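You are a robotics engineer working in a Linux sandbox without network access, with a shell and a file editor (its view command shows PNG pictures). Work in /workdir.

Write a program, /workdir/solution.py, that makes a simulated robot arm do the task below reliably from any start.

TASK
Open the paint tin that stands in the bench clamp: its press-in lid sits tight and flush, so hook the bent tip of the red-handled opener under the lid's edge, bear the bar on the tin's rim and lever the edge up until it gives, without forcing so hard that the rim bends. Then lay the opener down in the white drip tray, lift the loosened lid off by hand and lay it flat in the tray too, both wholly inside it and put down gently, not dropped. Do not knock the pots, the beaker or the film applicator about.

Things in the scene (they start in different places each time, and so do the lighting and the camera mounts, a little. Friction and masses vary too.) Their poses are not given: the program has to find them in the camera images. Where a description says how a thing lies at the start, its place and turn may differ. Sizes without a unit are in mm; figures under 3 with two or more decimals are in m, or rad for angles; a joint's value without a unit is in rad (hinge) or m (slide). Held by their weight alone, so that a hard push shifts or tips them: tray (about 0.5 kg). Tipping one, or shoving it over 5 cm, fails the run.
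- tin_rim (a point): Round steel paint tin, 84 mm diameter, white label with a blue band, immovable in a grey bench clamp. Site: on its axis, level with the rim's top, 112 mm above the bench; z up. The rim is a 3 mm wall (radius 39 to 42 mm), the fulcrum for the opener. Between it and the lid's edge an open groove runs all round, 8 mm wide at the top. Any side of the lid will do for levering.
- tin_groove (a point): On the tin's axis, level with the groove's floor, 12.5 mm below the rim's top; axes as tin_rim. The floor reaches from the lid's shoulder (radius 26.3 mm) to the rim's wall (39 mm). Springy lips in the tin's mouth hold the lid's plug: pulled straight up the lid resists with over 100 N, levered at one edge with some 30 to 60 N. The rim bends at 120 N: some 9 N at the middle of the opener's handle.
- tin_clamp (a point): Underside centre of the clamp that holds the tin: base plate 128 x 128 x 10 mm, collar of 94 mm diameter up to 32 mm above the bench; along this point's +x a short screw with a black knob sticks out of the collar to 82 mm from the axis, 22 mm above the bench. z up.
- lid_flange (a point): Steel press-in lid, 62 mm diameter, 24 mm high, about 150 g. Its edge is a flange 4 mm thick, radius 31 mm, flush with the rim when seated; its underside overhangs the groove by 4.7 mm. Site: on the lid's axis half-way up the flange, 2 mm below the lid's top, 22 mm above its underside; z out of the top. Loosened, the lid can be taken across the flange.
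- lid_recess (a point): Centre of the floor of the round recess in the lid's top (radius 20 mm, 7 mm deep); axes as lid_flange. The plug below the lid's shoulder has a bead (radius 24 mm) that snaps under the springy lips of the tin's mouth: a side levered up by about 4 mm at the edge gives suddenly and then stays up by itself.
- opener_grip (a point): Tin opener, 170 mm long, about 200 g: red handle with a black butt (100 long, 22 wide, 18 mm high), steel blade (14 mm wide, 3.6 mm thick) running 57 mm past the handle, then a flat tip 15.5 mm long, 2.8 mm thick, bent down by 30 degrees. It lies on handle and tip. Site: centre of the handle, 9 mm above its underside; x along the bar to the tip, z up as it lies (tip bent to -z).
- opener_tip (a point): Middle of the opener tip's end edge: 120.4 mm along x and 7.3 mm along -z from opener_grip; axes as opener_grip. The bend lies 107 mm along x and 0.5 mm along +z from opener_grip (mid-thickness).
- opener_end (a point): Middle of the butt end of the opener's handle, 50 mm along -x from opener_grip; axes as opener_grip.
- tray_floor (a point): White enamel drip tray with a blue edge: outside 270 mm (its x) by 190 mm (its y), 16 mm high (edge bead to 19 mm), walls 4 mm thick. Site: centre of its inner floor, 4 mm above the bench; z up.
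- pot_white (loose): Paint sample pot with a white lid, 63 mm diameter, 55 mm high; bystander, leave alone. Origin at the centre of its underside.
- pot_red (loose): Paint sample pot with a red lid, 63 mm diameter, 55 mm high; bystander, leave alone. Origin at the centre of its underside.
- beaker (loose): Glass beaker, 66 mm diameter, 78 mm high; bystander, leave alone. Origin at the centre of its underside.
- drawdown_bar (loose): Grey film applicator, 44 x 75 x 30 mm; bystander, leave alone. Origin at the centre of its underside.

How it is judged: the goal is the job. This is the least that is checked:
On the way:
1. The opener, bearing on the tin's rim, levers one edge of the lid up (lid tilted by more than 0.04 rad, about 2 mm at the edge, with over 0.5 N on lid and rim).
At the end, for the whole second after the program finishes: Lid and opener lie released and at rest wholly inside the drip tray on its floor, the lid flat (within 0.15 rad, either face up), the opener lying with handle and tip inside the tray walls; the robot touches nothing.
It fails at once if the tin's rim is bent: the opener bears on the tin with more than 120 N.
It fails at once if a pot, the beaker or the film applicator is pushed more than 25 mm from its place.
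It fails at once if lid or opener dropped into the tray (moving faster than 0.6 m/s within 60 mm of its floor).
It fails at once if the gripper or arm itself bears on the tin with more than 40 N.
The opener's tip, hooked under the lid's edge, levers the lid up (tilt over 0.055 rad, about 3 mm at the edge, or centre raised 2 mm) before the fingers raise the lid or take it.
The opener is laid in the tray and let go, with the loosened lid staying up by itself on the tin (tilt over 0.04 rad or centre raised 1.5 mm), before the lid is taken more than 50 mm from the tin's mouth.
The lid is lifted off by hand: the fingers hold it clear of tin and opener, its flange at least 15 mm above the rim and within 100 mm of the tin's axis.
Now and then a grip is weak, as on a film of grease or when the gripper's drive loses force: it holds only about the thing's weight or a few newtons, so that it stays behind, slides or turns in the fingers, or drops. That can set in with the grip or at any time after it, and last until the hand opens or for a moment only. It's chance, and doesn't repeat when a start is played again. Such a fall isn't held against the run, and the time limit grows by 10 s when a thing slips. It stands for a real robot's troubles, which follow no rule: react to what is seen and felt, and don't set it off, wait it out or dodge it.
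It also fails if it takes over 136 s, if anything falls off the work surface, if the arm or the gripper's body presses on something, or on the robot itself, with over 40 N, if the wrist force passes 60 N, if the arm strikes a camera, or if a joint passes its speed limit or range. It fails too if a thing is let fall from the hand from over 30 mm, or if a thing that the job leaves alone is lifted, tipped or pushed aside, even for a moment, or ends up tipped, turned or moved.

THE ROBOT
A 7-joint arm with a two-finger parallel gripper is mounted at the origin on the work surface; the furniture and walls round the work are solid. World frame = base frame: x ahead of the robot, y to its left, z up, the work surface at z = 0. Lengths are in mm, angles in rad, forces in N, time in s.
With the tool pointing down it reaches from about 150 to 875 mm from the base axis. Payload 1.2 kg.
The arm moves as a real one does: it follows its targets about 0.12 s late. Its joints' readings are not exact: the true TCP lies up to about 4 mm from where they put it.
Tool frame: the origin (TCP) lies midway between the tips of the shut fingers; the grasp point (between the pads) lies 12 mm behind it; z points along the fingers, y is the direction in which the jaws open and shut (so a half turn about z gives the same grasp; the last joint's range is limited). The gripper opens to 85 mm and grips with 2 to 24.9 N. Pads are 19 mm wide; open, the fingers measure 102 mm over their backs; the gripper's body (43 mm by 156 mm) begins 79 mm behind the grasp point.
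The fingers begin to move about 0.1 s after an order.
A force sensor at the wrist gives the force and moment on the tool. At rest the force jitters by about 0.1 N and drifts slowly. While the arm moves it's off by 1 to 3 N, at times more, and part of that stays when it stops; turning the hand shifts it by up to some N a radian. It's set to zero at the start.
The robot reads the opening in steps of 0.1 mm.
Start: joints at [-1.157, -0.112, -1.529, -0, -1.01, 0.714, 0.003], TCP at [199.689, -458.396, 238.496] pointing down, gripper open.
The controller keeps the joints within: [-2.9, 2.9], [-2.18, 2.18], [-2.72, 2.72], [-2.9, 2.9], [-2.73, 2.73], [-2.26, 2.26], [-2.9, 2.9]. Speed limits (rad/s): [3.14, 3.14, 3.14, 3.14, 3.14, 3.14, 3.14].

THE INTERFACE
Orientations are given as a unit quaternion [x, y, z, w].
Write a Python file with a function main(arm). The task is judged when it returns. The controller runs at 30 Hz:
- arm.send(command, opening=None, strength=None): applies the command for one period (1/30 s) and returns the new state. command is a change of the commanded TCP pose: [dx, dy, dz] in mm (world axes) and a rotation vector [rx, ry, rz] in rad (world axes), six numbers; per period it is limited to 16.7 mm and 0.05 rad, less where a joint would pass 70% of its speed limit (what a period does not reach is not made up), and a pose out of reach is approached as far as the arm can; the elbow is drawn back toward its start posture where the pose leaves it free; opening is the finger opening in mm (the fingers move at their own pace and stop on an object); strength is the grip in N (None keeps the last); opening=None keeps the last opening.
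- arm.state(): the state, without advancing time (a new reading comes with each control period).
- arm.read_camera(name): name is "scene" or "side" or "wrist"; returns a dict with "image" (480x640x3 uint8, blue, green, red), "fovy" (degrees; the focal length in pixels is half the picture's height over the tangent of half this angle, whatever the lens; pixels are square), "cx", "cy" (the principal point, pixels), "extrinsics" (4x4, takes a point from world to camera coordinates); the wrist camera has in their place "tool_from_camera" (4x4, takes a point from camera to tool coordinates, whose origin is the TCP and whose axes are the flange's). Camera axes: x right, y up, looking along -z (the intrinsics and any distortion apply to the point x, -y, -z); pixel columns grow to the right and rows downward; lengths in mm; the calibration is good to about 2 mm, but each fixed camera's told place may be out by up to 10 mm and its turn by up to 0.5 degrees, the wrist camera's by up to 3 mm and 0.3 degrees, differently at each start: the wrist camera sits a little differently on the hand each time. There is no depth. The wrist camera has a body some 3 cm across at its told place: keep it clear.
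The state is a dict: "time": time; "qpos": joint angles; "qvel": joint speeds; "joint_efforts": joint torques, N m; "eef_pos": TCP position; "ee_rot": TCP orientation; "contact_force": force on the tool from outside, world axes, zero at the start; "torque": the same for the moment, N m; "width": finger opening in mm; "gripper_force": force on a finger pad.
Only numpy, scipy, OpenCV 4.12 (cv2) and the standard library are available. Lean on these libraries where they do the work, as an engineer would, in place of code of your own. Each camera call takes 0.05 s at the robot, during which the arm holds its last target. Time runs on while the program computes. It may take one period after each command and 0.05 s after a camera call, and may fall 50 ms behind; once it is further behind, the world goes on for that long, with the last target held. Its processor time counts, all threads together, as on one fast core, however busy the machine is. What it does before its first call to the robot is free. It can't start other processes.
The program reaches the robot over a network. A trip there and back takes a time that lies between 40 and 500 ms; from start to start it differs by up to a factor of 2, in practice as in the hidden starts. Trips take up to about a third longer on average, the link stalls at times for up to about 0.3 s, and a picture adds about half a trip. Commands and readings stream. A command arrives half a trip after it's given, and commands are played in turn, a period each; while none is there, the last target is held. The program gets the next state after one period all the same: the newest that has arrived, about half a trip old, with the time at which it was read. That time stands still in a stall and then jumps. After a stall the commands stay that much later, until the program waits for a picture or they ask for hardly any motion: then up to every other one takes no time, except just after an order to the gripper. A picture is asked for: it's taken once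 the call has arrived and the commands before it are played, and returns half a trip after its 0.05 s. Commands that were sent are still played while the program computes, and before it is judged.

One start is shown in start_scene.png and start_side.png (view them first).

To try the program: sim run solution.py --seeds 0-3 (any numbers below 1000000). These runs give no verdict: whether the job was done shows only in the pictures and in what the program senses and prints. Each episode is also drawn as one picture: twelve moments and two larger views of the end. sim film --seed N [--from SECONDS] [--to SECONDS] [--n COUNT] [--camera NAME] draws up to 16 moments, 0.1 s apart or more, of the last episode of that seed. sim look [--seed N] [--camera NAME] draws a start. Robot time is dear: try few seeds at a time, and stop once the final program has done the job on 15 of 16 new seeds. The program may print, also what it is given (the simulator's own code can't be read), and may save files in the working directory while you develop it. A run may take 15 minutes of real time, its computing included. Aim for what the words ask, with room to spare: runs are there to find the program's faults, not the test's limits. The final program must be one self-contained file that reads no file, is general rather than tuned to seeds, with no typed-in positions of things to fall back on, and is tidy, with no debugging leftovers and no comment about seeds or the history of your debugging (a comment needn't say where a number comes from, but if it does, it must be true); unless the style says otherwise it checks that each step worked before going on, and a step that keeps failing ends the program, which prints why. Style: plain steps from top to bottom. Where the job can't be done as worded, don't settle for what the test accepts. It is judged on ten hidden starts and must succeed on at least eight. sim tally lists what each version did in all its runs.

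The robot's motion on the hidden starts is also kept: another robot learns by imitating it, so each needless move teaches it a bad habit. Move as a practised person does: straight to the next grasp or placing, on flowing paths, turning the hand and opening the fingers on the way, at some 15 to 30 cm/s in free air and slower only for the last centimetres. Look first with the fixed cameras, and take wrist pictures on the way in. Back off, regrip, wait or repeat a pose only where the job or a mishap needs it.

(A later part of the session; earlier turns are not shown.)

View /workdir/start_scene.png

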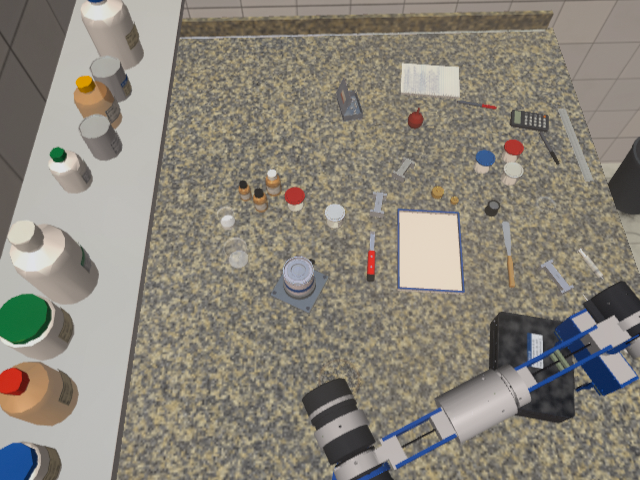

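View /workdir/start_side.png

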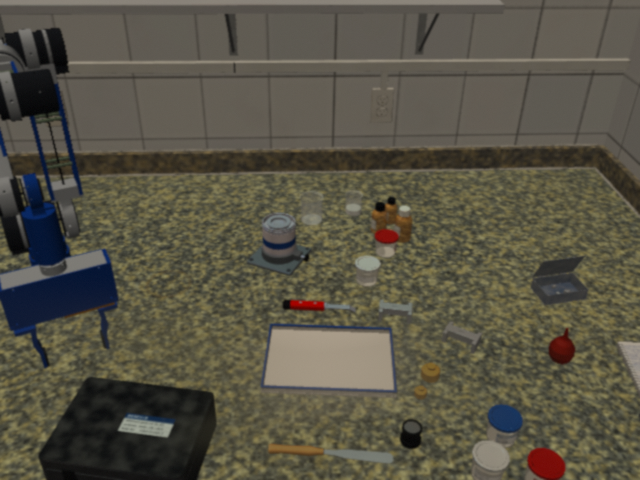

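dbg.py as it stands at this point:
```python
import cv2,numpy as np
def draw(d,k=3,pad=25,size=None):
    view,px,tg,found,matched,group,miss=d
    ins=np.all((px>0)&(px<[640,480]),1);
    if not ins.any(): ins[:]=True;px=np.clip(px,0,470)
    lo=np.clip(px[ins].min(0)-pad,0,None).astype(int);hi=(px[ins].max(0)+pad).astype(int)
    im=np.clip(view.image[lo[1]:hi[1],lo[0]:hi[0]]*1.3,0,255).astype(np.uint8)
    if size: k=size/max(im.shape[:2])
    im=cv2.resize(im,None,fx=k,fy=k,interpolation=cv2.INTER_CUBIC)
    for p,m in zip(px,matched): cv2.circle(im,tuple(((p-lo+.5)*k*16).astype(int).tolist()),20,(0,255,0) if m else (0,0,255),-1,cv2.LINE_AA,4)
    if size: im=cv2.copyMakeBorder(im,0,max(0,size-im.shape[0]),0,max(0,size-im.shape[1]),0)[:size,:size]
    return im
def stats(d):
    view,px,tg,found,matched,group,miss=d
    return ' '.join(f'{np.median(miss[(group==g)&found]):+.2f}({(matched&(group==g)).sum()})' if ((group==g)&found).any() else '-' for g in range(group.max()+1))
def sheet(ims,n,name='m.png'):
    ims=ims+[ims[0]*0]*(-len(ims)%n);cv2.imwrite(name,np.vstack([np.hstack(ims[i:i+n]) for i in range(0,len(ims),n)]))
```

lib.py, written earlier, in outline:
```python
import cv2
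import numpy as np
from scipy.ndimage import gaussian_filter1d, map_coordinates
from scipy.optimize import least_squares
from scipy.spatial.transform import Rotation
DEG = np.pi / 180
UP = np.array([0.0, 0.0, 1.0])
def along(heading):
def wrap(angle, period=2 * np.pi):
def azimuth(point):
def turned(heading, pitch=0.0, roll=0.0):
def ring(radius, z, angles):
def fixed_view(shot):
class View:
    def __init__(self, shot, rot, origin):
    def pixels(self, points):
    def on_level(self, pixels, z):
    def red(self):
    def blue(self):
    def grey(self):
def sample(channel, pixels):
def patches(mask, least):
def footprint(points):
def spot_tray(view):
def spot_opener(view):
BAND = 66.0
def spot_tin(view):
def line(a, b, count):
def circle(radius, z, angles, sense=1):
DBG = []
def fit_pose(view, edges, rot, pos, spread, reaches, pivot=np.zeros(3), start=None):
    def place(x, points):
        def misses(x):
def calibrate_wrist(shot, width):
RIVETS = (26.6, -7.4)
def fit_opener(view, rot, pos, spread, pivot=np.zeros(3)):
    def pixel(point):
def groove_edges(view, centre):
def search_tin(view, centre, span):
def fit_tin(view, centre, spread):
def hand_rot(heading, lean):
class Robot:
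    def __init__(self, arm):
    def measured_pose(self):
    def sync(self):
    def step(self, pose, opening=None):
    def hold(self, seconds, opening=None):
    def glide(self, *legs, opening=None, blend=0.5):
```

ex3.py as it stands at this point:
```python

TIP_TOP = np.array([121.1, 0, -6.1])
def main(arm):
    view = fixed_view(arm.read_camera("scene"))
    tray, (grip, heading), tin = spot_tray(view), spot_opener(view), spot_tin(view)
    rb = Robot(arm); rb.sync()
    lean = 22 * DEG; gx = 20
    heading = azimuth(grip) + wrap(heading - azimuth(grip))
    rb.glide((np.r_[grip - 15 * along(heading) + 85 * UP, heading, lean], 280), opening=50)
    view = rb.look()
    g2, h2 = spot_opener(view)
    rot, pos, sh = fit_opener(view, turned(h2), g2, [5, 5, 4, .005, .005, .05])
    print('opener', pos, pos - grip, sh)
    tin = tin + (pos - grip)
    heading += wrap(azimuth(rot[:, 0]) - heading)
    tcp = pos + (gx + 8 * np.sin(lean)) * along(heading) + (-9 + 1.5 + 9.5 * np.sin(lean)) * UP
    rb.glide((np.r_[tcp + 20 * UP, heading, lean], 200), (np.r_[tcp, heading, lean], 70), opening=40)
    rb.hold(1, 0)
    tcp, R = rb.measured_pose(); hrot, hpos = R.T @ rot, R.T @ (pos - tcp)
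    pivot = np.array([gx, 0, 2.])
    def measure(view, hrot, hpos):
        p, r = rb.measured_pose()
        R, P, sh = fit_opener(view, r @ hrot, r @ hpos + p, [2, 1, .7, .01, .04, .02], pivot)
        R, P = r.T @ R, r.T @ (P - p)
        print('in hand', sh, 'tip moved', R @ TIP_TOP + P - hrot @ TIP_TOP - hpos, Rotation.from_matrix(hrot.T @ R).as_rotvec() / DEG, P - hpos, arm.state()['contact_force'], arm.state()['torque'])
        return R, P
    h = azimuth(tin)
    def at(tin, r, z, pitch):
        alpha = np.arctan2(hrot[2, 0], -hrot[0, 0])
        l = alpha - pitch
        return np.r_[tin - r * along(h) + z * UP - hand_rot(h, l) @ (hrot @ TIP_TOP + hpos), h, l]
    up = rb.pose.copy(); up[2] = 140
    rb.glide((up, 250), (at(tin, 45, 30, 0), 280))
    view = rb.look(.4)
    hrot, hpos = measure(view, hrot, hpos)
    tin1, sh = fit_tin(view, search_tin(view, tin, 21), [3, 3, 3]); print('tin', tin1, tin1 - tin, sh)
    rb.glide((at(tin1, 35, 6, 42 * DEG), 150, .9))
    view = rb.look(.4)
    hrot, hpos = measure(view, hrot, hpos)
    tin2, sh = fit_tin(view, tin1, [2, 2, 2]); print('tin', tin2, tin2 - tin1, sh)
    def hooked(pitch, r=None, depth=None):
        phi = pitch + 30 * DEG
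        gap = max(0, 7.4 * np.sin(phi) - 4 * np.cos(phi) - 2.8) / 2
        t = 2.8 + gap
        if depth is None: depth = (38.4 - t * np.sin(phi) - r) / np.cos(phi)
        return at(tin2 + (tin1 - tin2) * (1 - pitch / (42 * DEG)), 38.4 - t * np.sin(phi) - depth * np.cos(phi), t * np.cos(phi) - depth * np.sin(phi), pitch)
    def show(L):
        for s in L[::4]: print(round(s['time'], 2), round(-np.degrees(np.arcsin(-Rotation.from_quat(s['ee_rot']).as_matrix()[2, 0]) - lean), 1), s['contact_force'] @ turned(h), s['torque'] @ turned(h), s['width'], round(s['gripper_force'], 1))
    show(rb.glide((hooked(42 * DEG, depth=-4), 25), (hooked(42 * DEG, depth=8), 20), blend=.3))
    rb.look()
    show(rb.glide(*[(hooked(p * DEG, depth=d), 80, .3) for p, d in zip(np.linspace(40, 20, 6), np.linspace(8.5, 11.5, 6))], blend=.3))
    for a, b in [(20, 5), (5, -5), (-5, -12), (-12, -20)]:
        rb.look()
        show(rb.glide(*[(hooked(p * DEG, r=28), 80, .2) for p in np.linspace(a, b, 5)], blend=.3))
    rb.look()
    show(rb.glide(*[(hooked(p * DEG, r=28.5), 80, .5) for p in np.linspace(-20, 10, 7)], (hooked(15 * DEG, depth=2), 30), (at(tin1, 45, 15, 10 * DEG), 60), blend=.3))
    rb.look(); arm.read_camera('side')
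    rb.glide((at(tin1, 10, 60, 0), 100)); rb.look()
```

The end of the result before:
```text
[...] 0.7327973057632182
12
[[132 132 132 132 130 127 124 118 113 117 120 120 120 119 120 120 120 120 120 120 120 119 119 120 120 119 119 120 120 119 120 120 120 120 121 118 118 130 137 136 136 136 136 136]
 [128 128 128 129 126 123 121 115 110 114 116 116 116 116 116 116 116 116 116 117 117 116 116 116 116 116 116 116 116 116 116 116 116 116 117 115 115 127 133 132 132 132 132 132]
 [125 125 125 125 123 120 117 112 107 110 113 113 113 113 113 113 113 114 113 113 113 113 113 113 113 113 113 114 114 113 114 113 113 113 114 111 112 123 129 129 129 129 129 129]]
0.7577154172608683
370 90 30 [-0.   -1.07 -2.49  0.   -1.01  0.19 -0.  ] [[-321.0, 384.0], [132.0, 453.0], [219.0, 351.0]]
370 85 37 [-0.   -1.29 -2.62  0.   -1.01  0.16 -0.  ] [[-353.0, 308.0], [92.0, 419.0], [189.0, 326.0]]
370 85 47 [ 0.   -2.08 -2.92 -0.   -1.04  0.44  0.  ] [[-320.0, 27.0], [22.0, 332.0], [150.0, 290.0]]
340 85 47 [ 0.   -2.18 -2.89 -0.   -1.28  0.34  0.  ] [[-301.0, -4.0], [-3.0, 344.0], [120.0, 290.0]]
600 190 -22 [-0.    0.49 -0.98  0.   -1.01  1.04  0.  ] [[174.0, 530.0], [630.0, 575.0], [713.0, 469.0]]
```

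```bash
cd /workdir; python3 - <<'E'
import pickle,cv2,numpy as np
from dbg import *
np.set_printoptions(precision=2,suppress=True,linewidth=160)
log,pics,D=pickle.load(open('data/run1.pkl','rb'))
for l in log[::3]:
    s=l[0]
    if 9<s['time']<12.2: print(round(s['time'],2),s['contact_force'],s['width'],round(s['gripper_force'],2))
ims=[]
for pi,di in ((2,8),(3,13)):
  for box in ((50,170),(300,420)):
    im=cv2.resize(pics[pi][1]['image'][box[0]:box[1],320:420],None,fx=5,fy=5,interpolation=cv2.INTER_CUBIC)
    for p in D[di][1]: cv2.circle(im,tuple(((p-[320,box[0]]+.5)*5).astype(int).tolist()),1,(0,255,0),-1)
    ims.append(im)
print([len(d[1]) for d in D])
sheet(ims,4)
E
```

View /workdir/m.png

```text
9.05 [-2.58 -1.63 -3.  ] 21.774 24.89
9.79 [-2.18 -1.25 -2.95] 21.774 24.89
9.88 [-2.01 -1.56 -3.06] 21.774 24.89
9.99 [-2.1  -1.34 -2.81] 21.774 24.89
10.05 [-2.14 -1.52 -2.98] 21.774 24.89
10.15 [-2.05 -1.43 -2.91] 21.774 24.89
10.3 [-2.04 -1.68 -2.79] 21.774 24.89
10.43 [-2.42 -1.43 -2.85] 21.774 24.89
10.51 [-1.89 -1.44 -2.36] 21.774 24.89
10.62 [-2.26 -2.17 -3.1 ] 21.774 24.89
10.72 [-2.06 -1.71 -1.44] 21.774 24.89
10.82 [-2.55 -2.22 -2.55] 21.774 24.89
10.91 [-1.31 -1.82 -2.53] 21.774 24.89
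11.02 [-2.23 -1.87 -1.95] 21.774 24.89
11.12 [-2.41 -1.6  -1.91] 21.774 24.89
11.22 [-2.73 -0.63 -2.99] 21.774 24.89
11.32 [-2.32 -1.59 -1.93] 21.774 24.89
11.4 [-1.88 -1.32 -1.95] 21.774 24.89
[90, 32, 52, 72, 72, 32, 52, 72, 72, 173, 32, 52, 72, 72, 240]
```

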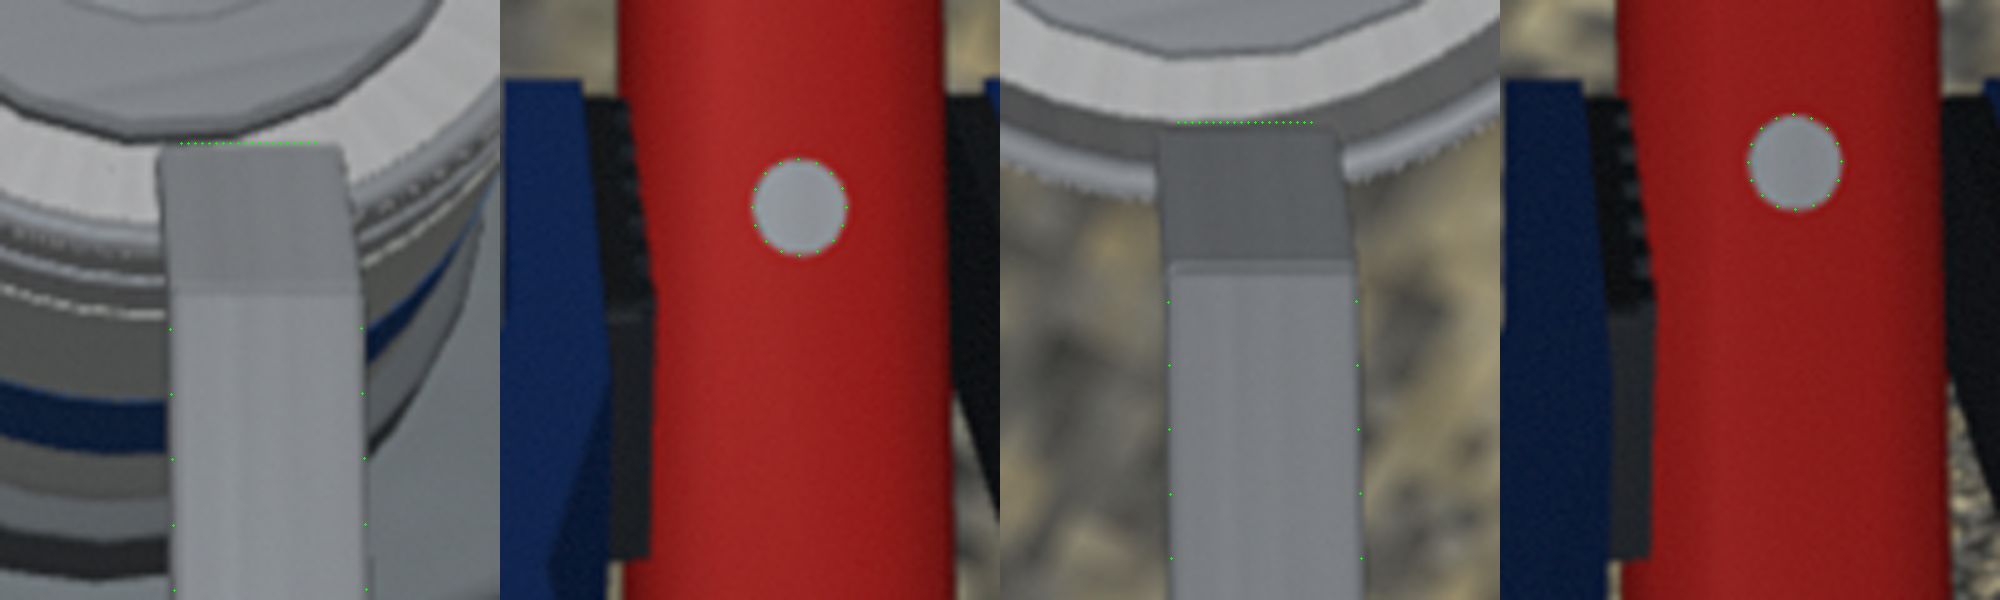

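```bash
cd /workdir; cat > t4.py <<'E'
from lib import *
from dbg import *
import pickle,time,sys
np.set_printoptions(precision=2,suppress=True,linewidth=160)
log,pics,D=pickle.load(open(f'data/run{sys.argv[1]}.pkl','rb'))
r,o,sh=calibrate_wrist(pics[1][1],pics[1][2]['width'])
def wv(i):
    n,c,s=pics[i];R=Rotation.from_quat(s['ee_rot']).as_matrix();return View(c,R@r,R@o+s['eef_pos']),R,s['eef_pos']
v=wv(1)[0];p,h=spot_opener(v);R,p,sh=fit_opener(v,turned(h),p,[5,5,4,.005,.005,.05])
s=[l[0] for l in log if l[0]['gripper_force']>20][2];Rt=Rotation.from_quat(s['ee_rot']).as_matrix();hr,hp=Rt.T@R,Rt.T@(p-s['eef_pos'])
TIP=np.array([121.1,0,-6.1]);tin=spot_tin(fixed_view(pics[0][1]));tin=search_tin(wv(2)[0],tin,25);ims=[]
for i in range(2,len(pics)):
    if pics[i][0]!='wrist': continue
    v,R,p=wv(i);R2,P2,sh=fit_opener(View(pics[i][1],r,o),hr,hp,[2,1,.7,.01,.04,.02],np.array([20,0,2.]))
    if i<4: hr,hp=R2,P2
    c,s2=fit_tin(v,tin,[2,2,2]);H=turned(azimuth(tin));ims.append(draw(DBG[-1],size=480))
    print(i,round(np.arcsin(-R[2,0])/DEG,1),'tin',c@H,round(s2,2),'tip-tin',(R@(hr@TIP+hp)+p-c)@H,'tip now',R2@TIP+P2,round(sh,2),(R@(hr@TIP+hp)+p)@H)
sheet(ims,4)
E
python3 t4.py 1
```

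View /workdir/m.png

```text
2 22.8 tin [656.95  -0.81 111.24] 0.94 tip-tin [-46.9   -3.08  33.12] tip now [-86.86   0.52  40.24] 0.99 [610.06  -3.89 144.36]
3 -19.3 tin [655.87   2.84 110.7 ] 1.0 tip-tin [-33.37  -2.03   6.04] tip now [-88.39   0.53  43.31] 0.94 [622.5    0.81 116.73]
4 -18.6 tin [656.18  -1.13 110.4 ] 0.93 tip-tin [-32.57   2.31  -3.3 ] tip now [-87.88   0.41  44.14] 1.0 [623.61   1.19 107.09]
5 3.2 tin [655.99  -0.04 110.51] 0.94 tip-tin [-29.88  -0.37  -4.09] tip now [-87.51   0.32  44.57] 1.0 [626.11  -0.41 106.42]
6 18.4 tin [656.78   0.09 112.46] 0.64 tip-tin [-29.04  -2.02  -2.55] tip now [-86.76   0.32  45.69] 1.0 [627.74  -1.92 109.91]
7 28.4 tin [656.23   0.13 111.05] 0.58 tip-tin [-28.34  -2.9    1.04] tip now [-86.64   0.34  45.86] 0.99 [627.89  -2.77 112.09]
8 35.4 tin [656.16   0.17 111.49] 0.57 tip-tin [-28.07  -3.48   2.12] tip now [-86.3    0.43  46.38] 0.99 [628.09  -3.32 113.6 ]
9 43.4 tin [656.49   0.31 111.49] 0.6 tip-tin [-28.19  -4.32   3.73] tip now [-86.09   0.38  46.68] 0.97 [628.3   -4.01 115.22]
10 13.4 tin [655.22   0.81 110.44] 1.0 tip-tin [-43.61  -1.11  18.91] tip now [-87.72   0.45  44.13] 0.94 [611.6   -0.31 129.36]
12 23.4 tin [656.42   1.36 110.75] 0.9 tip-tin [-10.48  -3.69  63.13] tip now [-87.73   0.43  44.08] 0.99 [645.94  -2.33 173.89]
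```

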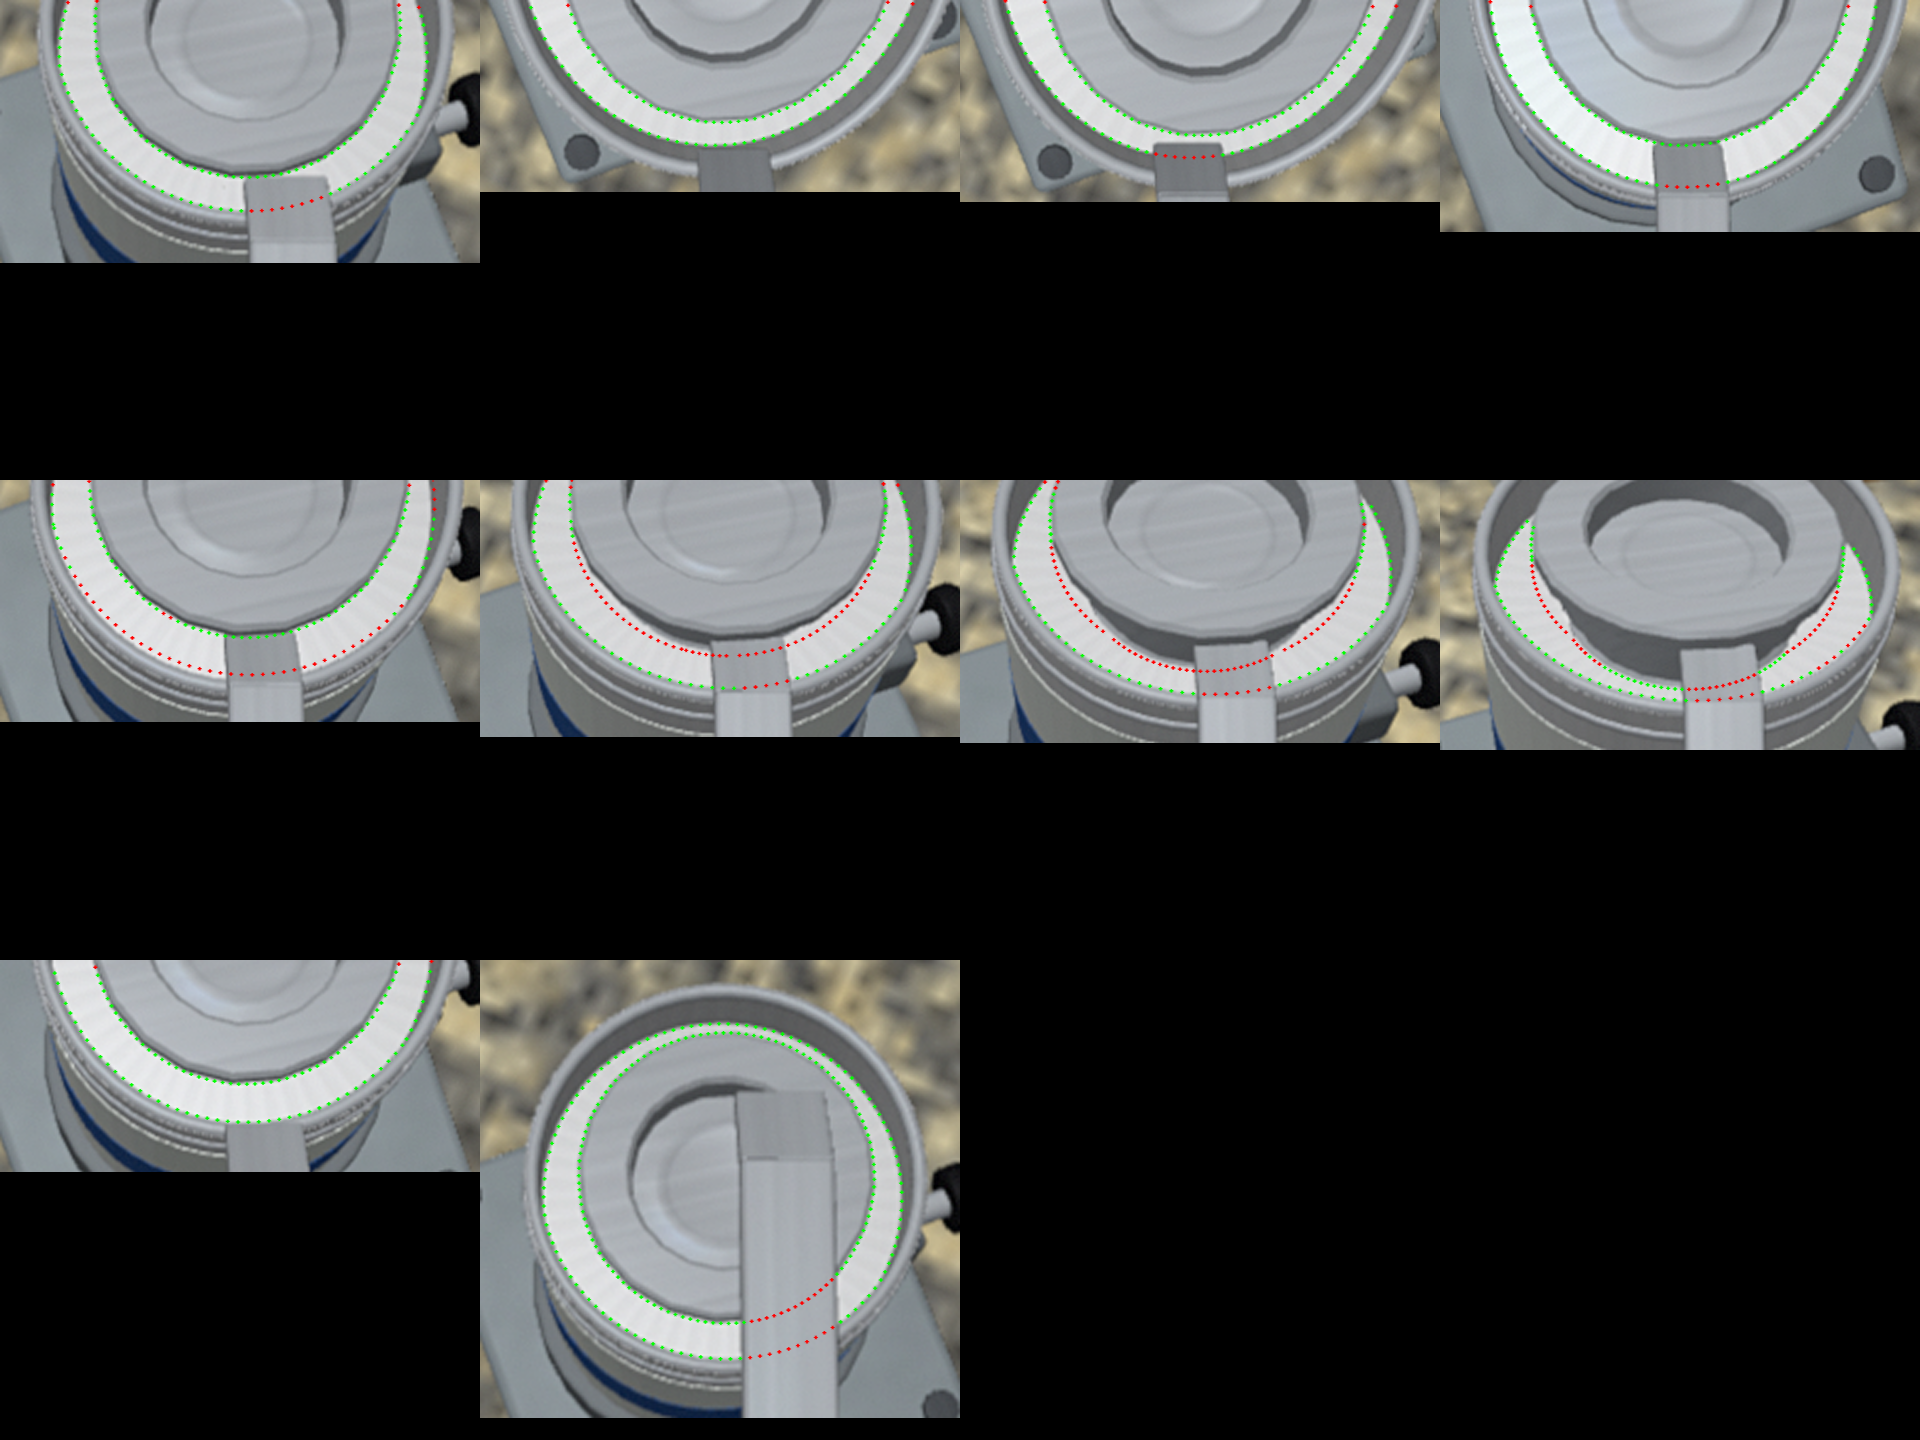

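```bash
cd /workdir; cat >> t4.py <<'E'
print('start',pics[0][2]['eef_pos'],[ (round(l[0]['time'],2),l[0]['eef_pos'].round(1).tolist()) for l in log[:16:5]])
P=np.array([199.689,-458.396,238.496])+np.cumsum([l[1][:3] for l in log],0);T=np.array([l[0]['time'] for l in log])
Rc=Rotation.from_matrix(hand_rot(-1.16,0));RC=[]
for l in log: Rc=Rotation.from_rotvec(l[1][3:])*Rc;RC.append(Rc)
H=turned(azimuth(tin))
for n,c,s in pics[1:]:
    k=np.searchsorted(T,s['time']-1e-4)-1;print(round(s['time'],1),(s['eef_pos']-P[k])@H,(Rotation.from_quat(s['ee_rot'])*RC[k].inv()).as_rotvec(degrees=True))
for k in range(0,len(log),3):
    if 8.5<T[k]<15: print(f"{T[k]:.2f} {(log[k][0]['eef_pos']@H)[1]:.2f} {(P[k]@H)[1]:.2f}",end=' | ')
ims=[]
for i in range(2,len(pics)):
    if pics[i][0]!='wrist': continue
    v,R,p=wv(i);e=groove_edges(v,tin);c=fit_pose(v,e[:2],np.eye(3),np.array([656.3,0,110.8])@H.T,[.5,3,.5,.003,.003,1e-6],(6,3,2))[1]
    g=v.grey();a=azimuth(tin)
    E=[(g,*circle(20.2,0,a+np.linspace(-1.2,1.2,20),-1)),(g,*circle(30.7,-4,a+np.pi+np.linspace(-1.5,1.5,40),-1)),(g,*circle(30.4,0,a+np.pi+np.linspace(-1.2,1.2,30),1))]
    best=max((fit_pose(v,E,H@turned(0,l/62)@H.T,c+l/2*UP,[.4,.4,.7,.04,.04,1e-6],(4,3,2))+(DBG[-1],) for l in (0,2,4,6,8)),key=lambda r:r[2])
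    r_,p_,sh=best[:3];ims.append(draw(best[3],size=480));print('\n',i,(p_-c)@H,Rotation.from_matrix(H.T@r_@H).as_rotvec(degrees=True),sh,'edge',(r_@H@[-31,0,0]+p_-c)@H,end='')
sheet(ims,4)
E
python3 t4.py 1 | tail -n +11
```

View /workdir/m.png

```text
start [ 200.   -456.67  236.19] [(0.44, [200.0, -456.7, 236.2]), (0.59, [200.0, -456.7, 236.2]), (0.75, [200.0, -456.7, 236.2]), (0.96, [199.6, -457.0, 236.2])]
4.0 [0.01 0.26 0.03] [0.01 0.   0.01]
9.7 [-0.26 -0.09  0.2 ] [-0.05  0.03  0.05]
12.1 [0.5  2.73 0.14] [ 0.03 -0.07  0.26]
14.1 [ 0.11 -0.19  0.01] [ 0.02 -0.01 -0.03]
16.6 [-0.77  0.09 -0.21] [-0.06  0.14  0.02]
19.2 [-0.22 -0.07 -0.19] [-0.02  0.04 -0.01]
21.2 [-0.25 -0.06 -0.25] [-0.02  0.04 -0.01]
23.1 [-0.16 -0.01 -0.17] [-0.01  0.03 -0.  ]
25.0 [-0.09 -0.01 -0.11] [-0.01  0.02 -0.  ]
27.9 [0.43 1.6  0.23] [ 0.02 -0.01  0.17]
28.4 [0.03 0.14 0.01] [0.01 0.   0.01]
30.5 [-0.11  0.   -0.19] [-0.01  0.02  0.  ]
8.55 -57.99 -4.65 | 8.64 -45.68 -3.94 | 8.74 -32.86 -3.92 | 8.85 -19.62 -3.92 | 8.96 -9.30 -3.92 | 9.05 -4.18 -3.92 | 9.79 -4.14 -3.92 | 9.88 -4.14 -3.90 | 9.99 -4.13 -3.81 | 10.05 -4.13 -3.67 | 10.15 -4.13 -3.48 | 10.30 -4.12 -3.30 | 10.43 -4.07 -3.11 | 10.51 -4.18 -2.92 | 10.62 -4.05 -2.73 | 10.72 -3.99 -2.56 | 10.82 -3.90 -2.45 | 10.91 -3.82 -2.40 | 11.02 -3.70 -2.39 | 11.12 -3.58 -2.39 | 11.22 -3.53 -2.39 | 11.32 -3.69 -2.39 | 11.40 -4.11 -2.39 | 12.20 -0.03 -2.32 | 12.28 -0.54 -1.56 | 12.38 -1.19 0.02 | 12.48 -1.72 1.08 | 12.60 -2.17 1.25 | 12.69 -2.38 1.25 | 12.81 -2.56 1.25 | 12.91 -2.47 1.25 | 13.01 -2.17 1.24 | 13.07 -1.17 1.24 | 13.19 0.40 1.24 | 13.29 1.57 1.24 | 13.39 2.60 1.24 | 13.51 3.66 1.24 | 14.22 0.85 1.23 | 14.32 0.78 1.14 | 14.42 0.77 1.01 | 14.43 0.78 0.86 | 14.53 0.77 0.72 | 14.65 0.77 0.58 | 14.82 0.61 0.44 | 14.90 0.45 0.29 | 
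 2 [-0.02 -0.03  0.11] [-1.92 -1.21 -0.  ] 0.8857142857142857 edge [-31.01  -0.04  -0.54]
 3 [-0.29 -0.08  0.42] [-0.41  2.56  0.  ] 0.5161290322580645 edge [-31.26  -0.07   1.8 ]
 4 [-0.32 -0.07  0.53] [-0.85  2.08  0.  ] 0.53125 edge [-31.3   -0.06   1.65]
 5 [ 0.17 -0.01  0.15] [-0.79  4.13  0.  ] 0.7727272727272727 edge [-30.75   0.     2.39]
 6 [ 0.52 -0.11  1.56] [-1.92  0.37  0.03] 0.7428571428571429 edge [-30.48  -0.13   1.76]
 7 [ 0.54 -0.14  1.76] [-0.27  1.15  0.  ] 0.6571428571428571 edge [-30.46  -0.14   2.38]
 8 [ 0.28 -0.15  2.37] [ 0.26  2.39 -0.01] 0.5714285714285714 edge [-30.7   -0.15   3.66]
 9 [ 0.4  -0.15  1.69] [ 0.94  5.57 -0.02] 0.6025641025641025 edge [-30.45  -0.16   4.7 ]
 10 [-0.69  0.33  2.95] [-0.56  2.94  0.04] 0.796875 edge [-31.65   0.32   4.53]
 12 [-0.02 -0.2  -0.2 ] [-0.23  3.15  0.  ] 0.6555555555555556 edge [-30.98  -0.2    1.5 ]
```

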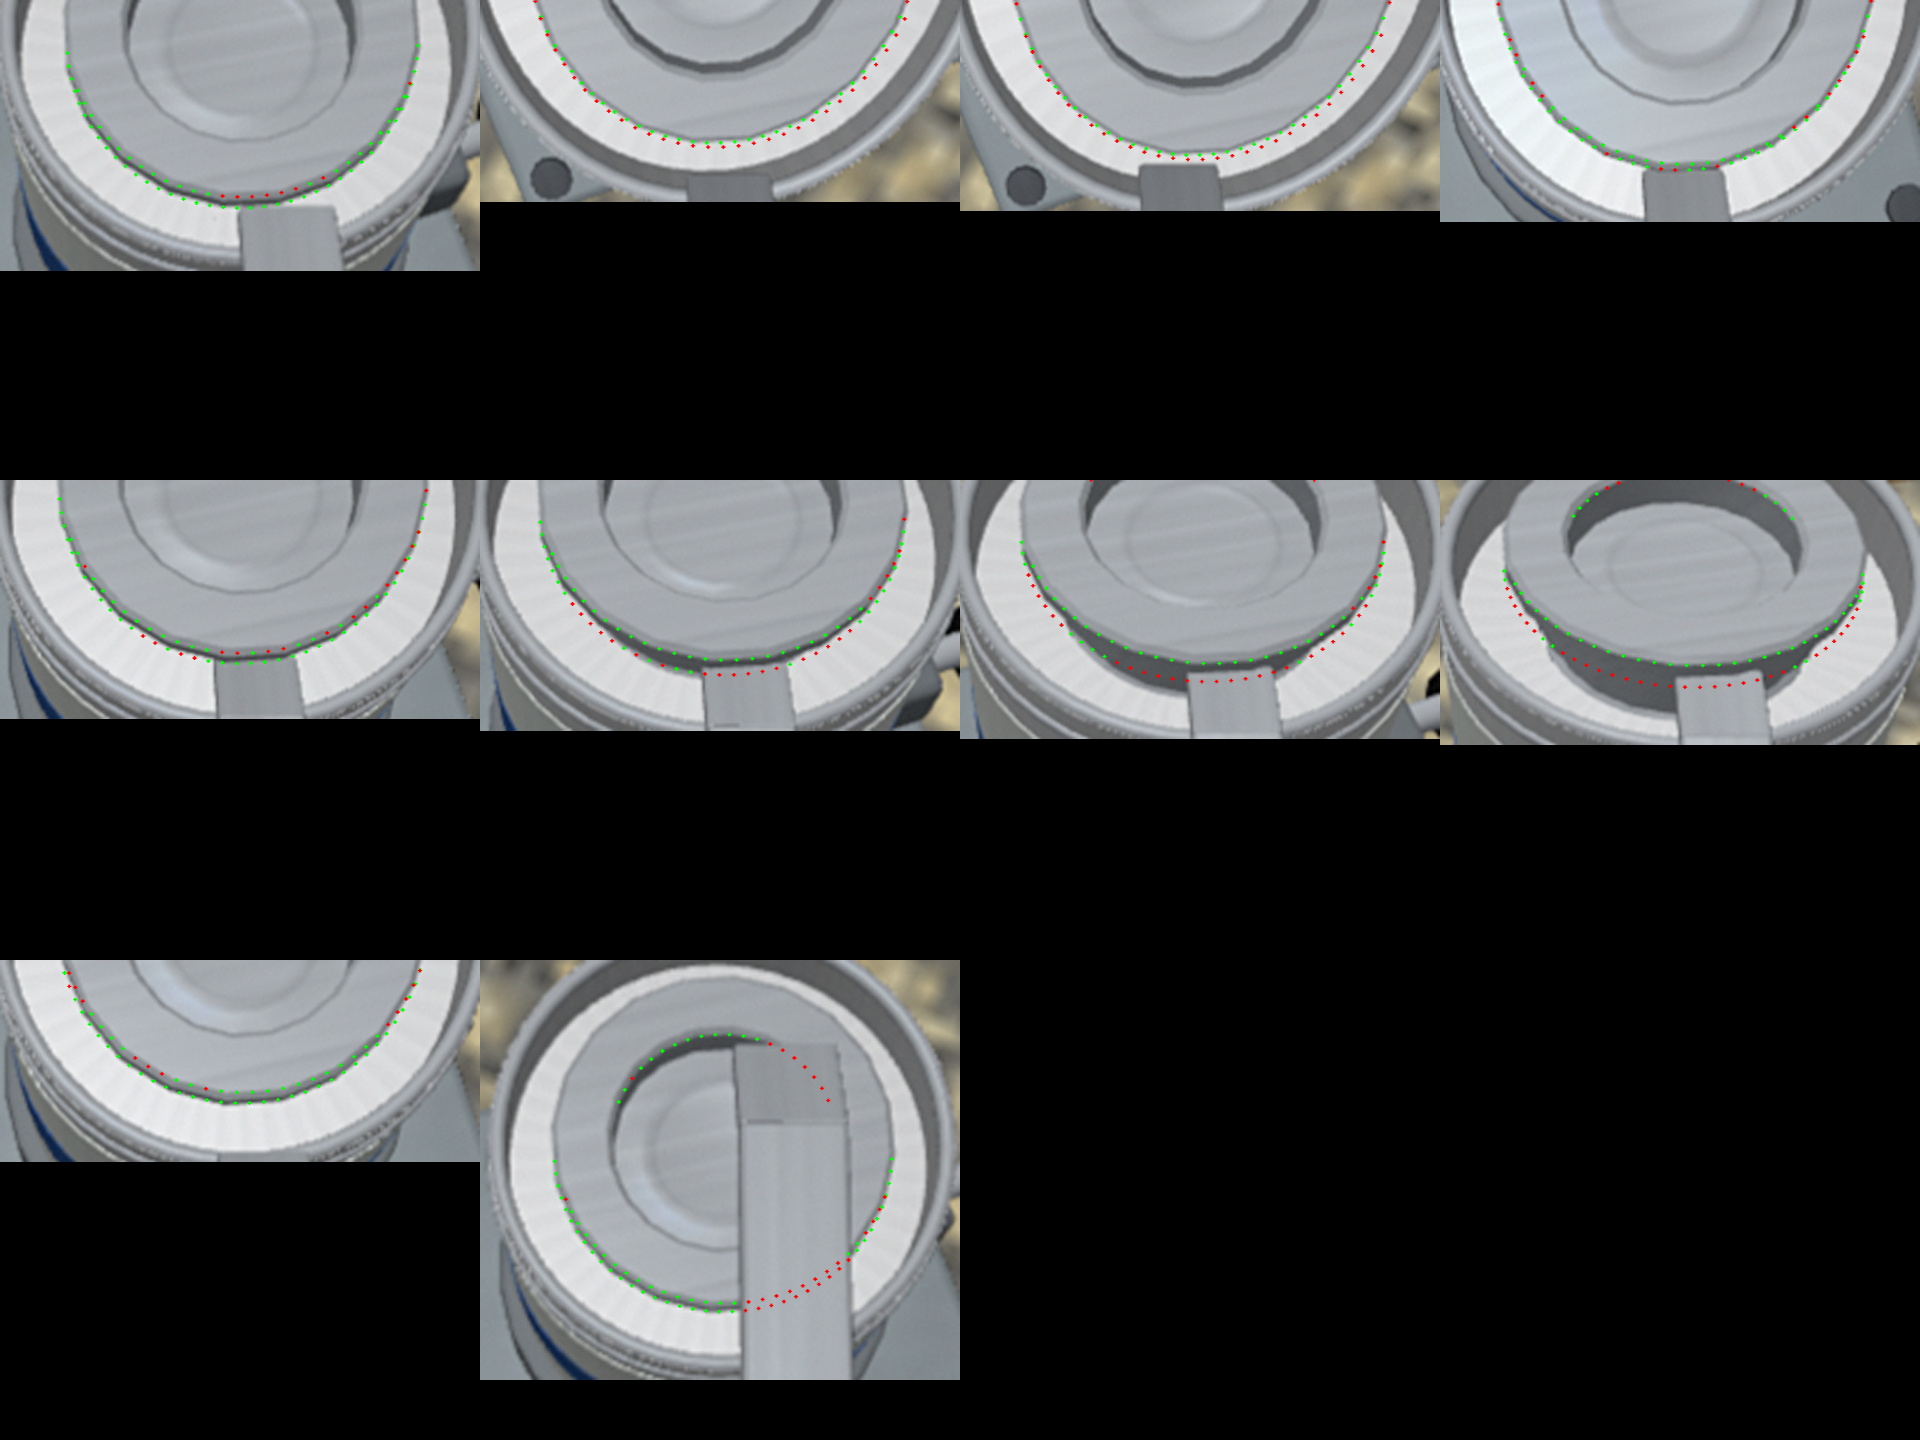

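```bash
cd /workdir; python3 - <<'E'
s=open('ex3.py').read()
s=s.replace("rb.sync()","rb.pose = np.array([199.689, -458.396, 238.496, -1.16, 0]); rb.rot = hand_rot(-1.16, 0)")
s=s.replace("    def hooked","    tin2 = tin2 + ((tin1 - tin2) @ along(h + np.pi / 2)) * along(h + np.pi / 2)\n    def hooked")
a=s.index("    show(rb.glide((hooked(42")
s=s[:a]+'''    rb.glide((hooked(42 * DEG, depth=-4), 25), (hooked(42 * DEG, depth=8), 20), *[(hooked(p * DEG, depth=d), 80, .4) for p, d in zip(np.linspace(40, 20, 6), np.linspace(8.5, 11.5, 6))], blend=.3)
    rb.look()
    show(rb.glide(*[(hooked(p * DEG, r=28), 80, .25) for p in np.linspace(20, -18, 12)], blend=.3) + rb.hold(1))
    rb.look()
    show(rb.glide((hooked(-18 * DEG, depth=3), 25), (at(tin1, 50, 8, -15 * DEG), 50), blend=.3) + rb.hold(.6))
    rb.look(); arm.read_camera('side')
'''
open('ex3.py','w').write(s)
E
cat lib.py ex3.py wrap.py > dev.py; sim run dev.py --seeds 0; python3 t4.py 2 | head -7; python3 - <<'E'
import pickle,cv2,numpy as np
from dbg import *
log,pics,D=pickle.load(open('data/run2.pkl','rb'))
sheet([cv2.resize(p[1]['image'][:180,240:480],None,fx=2.7,fy=2.7,interpolation=cv2.INTER_CUBIC) for p in pics[2:] if p[0]=='wrist'],3)
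E
```

View /workdir/m.png

```text
seed 0: ran (24.64 s, 0.12 s of it while the program computed)
  peaks (forces smoothed over 0.04 s; joint_speed as a share of its limit): {'wrist_N': 4.94, 'joint_speed': 0.46}
  printed:
    opener [486.72  18.02   8.53] [11.3  -0.05 -0.47] 1.0
    in hand 0.9861111111111112 tip moved [ 0.65  0.41 -0.21] [ 0.17 -0.13  0.22] [ 0.76 -0.06  0.03] [-2.41 -1.36 -2.86] [-0.17  0.4  -0.03]
    tin [602.69 261.28 111.  ] [-0.89  1.46 -0.53] 0.9322033898305084
    in hand 0.9166666666666666 tip moved [-0.52  0.12 -0.56] [ 0.01 -0.41  0.07] [-0.16 -0.02  0.23] [-1.68 -1.24 -1.75] [ 0.08 -0.21 -0.01]
    tin [600.34 264.04 110.55] [-2.35  2.77 -0.45] 1.0
    15.05 20.5 [-0.98 -0.46 -1.34] [ 0.   -0.28 -0.01] 21.774 24.9
    15.18 20.5 [-1.1  -0.15 -1.45] [ 0.01 -0.27 -0.01] 21.774 24.9
    15.32 20.5 [-1.03 -0.49 -1.4 ] [ 0.01 -0.27 -0.01] 21.774 24.9
    15.47 20.5 [-1.04 -0.39 -1.64] [ 0.01 -0.28 -0.01] 21.774 24.9
    15.61 20.5 [-1.25 -0.4  -1.19] [ 0.01 -0.26 -0.01] 21.774 24.9
    15.72 19.9 [-0.75 -0.26 -0.68] [ 0.04 -0.27  0.  ] 21.774 24.9
    15.84 18.5 [-0.93  0.14 -1.05] [ 0.04 -0.27  0.  ] 21.774 24.9
    16.01 16.2 [-0.89  0.14 -0.82] [ 0.04 -0.29  0.01] 21.774 24.9
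    16.13 14.4 [-0.66 -0.11 -1.45] [ 0.05 -0.28  0.01] 21.774 24.9
    16.24 12.8 [-0.64 -0.34 -1.22] [ 0.05 -0.27  0.01] 21.774 24.9
    16.35 11.3 [-0.72 -0.24 -1.16] [ 0.05 -0.23  0.01] 21.774 24.9
    16.54 8.6 [-0.67  0.07 -1.34] [ 0.05 -0.23  0.03] 21.774 24.9
    16.63 7.2 [-0.48  0.03 -1.29] [ 0.06 -0.21  0.03] 21.774 24.9
    16.74 5.8 [-0.61  0.06 -1.04] [ 0.05 -0.19  0.03] 21.774 24.9
    16.93 3.2 [-0.27 -0.36 -1.25] [ 0.05 -0.17  0.03] 21.774 24.9
    17.02 1.9 [-0.53 -0.04 -0.89] [ 0.05 -0.16  0.03] 21.774 24.9
    17.18 -0.4 [-0.49  0.14 -0.87] [ 0.05 -0.15  0.03] 21.774 24.9
    17.32 -2.4 [-0.58 -0.11 -1.02] [ 0.04 -0.13  0.03] 21.774 24.9
    17.47 -4.6 [-0.43 -0.45 -1.06] [ 0.03 -0.14  0.02] 21.774 24.9
    17.59 -6.3 [-0.21  0.36 -1.1 ] [ 0.04 -0.15  0.04] 21.774 24.9
    17.68 -7.6 [-0.72  0.54 -0.59] [ 0.04 -0.17  0.03] 21.774 24.9
    17.88 -10.4 [-0.04  0.11 -0.53] [ 0.04 -0.19  0.03] 21.774 24.9
    18.0 -12.2 [-0.73  0.38  0.19] [ 0.03 -0.17  0.03] 21.774 24.9
    18.14 -14.2 [-1.75 -0.04  0.62] [ 0.03 -0.14  0.03] 21.774 24.9
    18.22 -15.3 [-2.04 -0.48  0.52] [ 0.03 -0.13  0.02] 21.774 24.9
    18.38 -17.0 [-1.65 -0.04  1.23] [ 0.02 -0.18  0.01] 21.774 24.9
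    18.52 -17.4 [-2.05 -0.31  1.1 ] [ 0.02 -0.13  0.02] 21.774 24.9
    18.67 -17.4 [-2.51 -0.19  1.09] [ 0.02 -0.11  0.01] 21.774 24.9
    18.77 -17.4 [-2.2  -0.33  0.8 ] [ 0.01 -0.08  0.01] 21.774 24.9
    18.93 -17.4 [-2.37 -0.39  0.81] [ 0.01 -0.06 -0.01] 21.774 24.9
    19.93 -17.4 [-2.42 -0.51  0.71] [ 0.01 -0.01 -0.01] 21.774 24.9
    20.09 -17.4 [-2.54 -0.43  0.71] [-0.    0.01 -0.02] 21.774 24.9
    20.23 -17.4 [-2.59 -0.34  0.64] [-0.    0.01 -0.02] 21.774 24.9
    20.27 -17.4 [-2.46 -0.29  0.64] [-0.    0.01 -0.02] 21.774 24.9
    20.49 -17.5 [-1.55 -0.37 -0.37] [ 0.01  0.03 -0.02] 21.774 24.9
    20.59 -17.6 [ 0.36 -0.67 -1.07] [ 0.01  0.   -0.02] 21.774 24.9
    20.74 -17.4 [-1.26 -0.23 -0.8 ] [ 0.   -0.08 -0.01] 21.774 24.9
    20.89 -16.8 [-0.76 -0.76  0.26] [ 0.01 -0.29 -0.01] 21.774 24.9
    21.02 -15.8 [-0.7   0.02 -0.91] [ 0.02  0.09 -0.02] 21.774 24.9
    21.13 -14.1 [-2.63 -0.05 -4.2 ] [ 0.01  0.77 -0.02] 21.774 24.9
    21.23 -14.3 [-1.28 -0.73 -2.69] [ 0.01  0.58 -0.03] 21.774 24.9
    21.34 -14.2 [-2.16 -0.33 -2.95] [ 0.02  0.62 -0.02] 21.774 24.9
    saved run 2
seed 0 drawn, picture: /workdir/pics/film_6_0.png
1 run
2 21.9 tin [656.85   0.48 111.1 ] 0.93 tip-tin [-45.74  -1.2   30.4 ] tip now [-89.53   0.39  38.59] 0.99 [611.11  -0.71 141.5 ]
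3 -20.0 tin [655.87   3.96 110.68] 1.0 tip-tin [-32.68  -2.1    6.98] tip now [-90.05   0.51  38.02] 0.92 [623.19   1.86 117.67]
4 1.5 tin [655.83   1.65 110.46] 0.94 tip-tin [-27.98  -1.13  -6.64] tip now [-87.46  -0.09  42.19] 1.0 [627.85   0.52 103.82]
5 39.4 tin [656.53   1.75 111.14] 0.5 tip-tin [-27.3   -1.27   0.53] tip now [-88.91   0.1   39.47] 1.0 [629.24   0.48 111.67]
6 36.5 tin [656.33   1.43 111.4 ] 1.0 tip-tin [-49.46  -0.74   7.59] tip now [-90.41   0.4   36.87] 1.0 [606.87   0.69 118.99]
start [ 200.   -456.67  236.19] [(0.44, [200.0, -456.7, 236.2]), (0.59, [200.0, -456.7, 236.2]), (0.75, [200.0, -456.7, 236.2]), (0.96, [200.0, -456.7, 236.2])]
4.0 [0.   0.24 0.02] [0.01 0.01 0.02]
```

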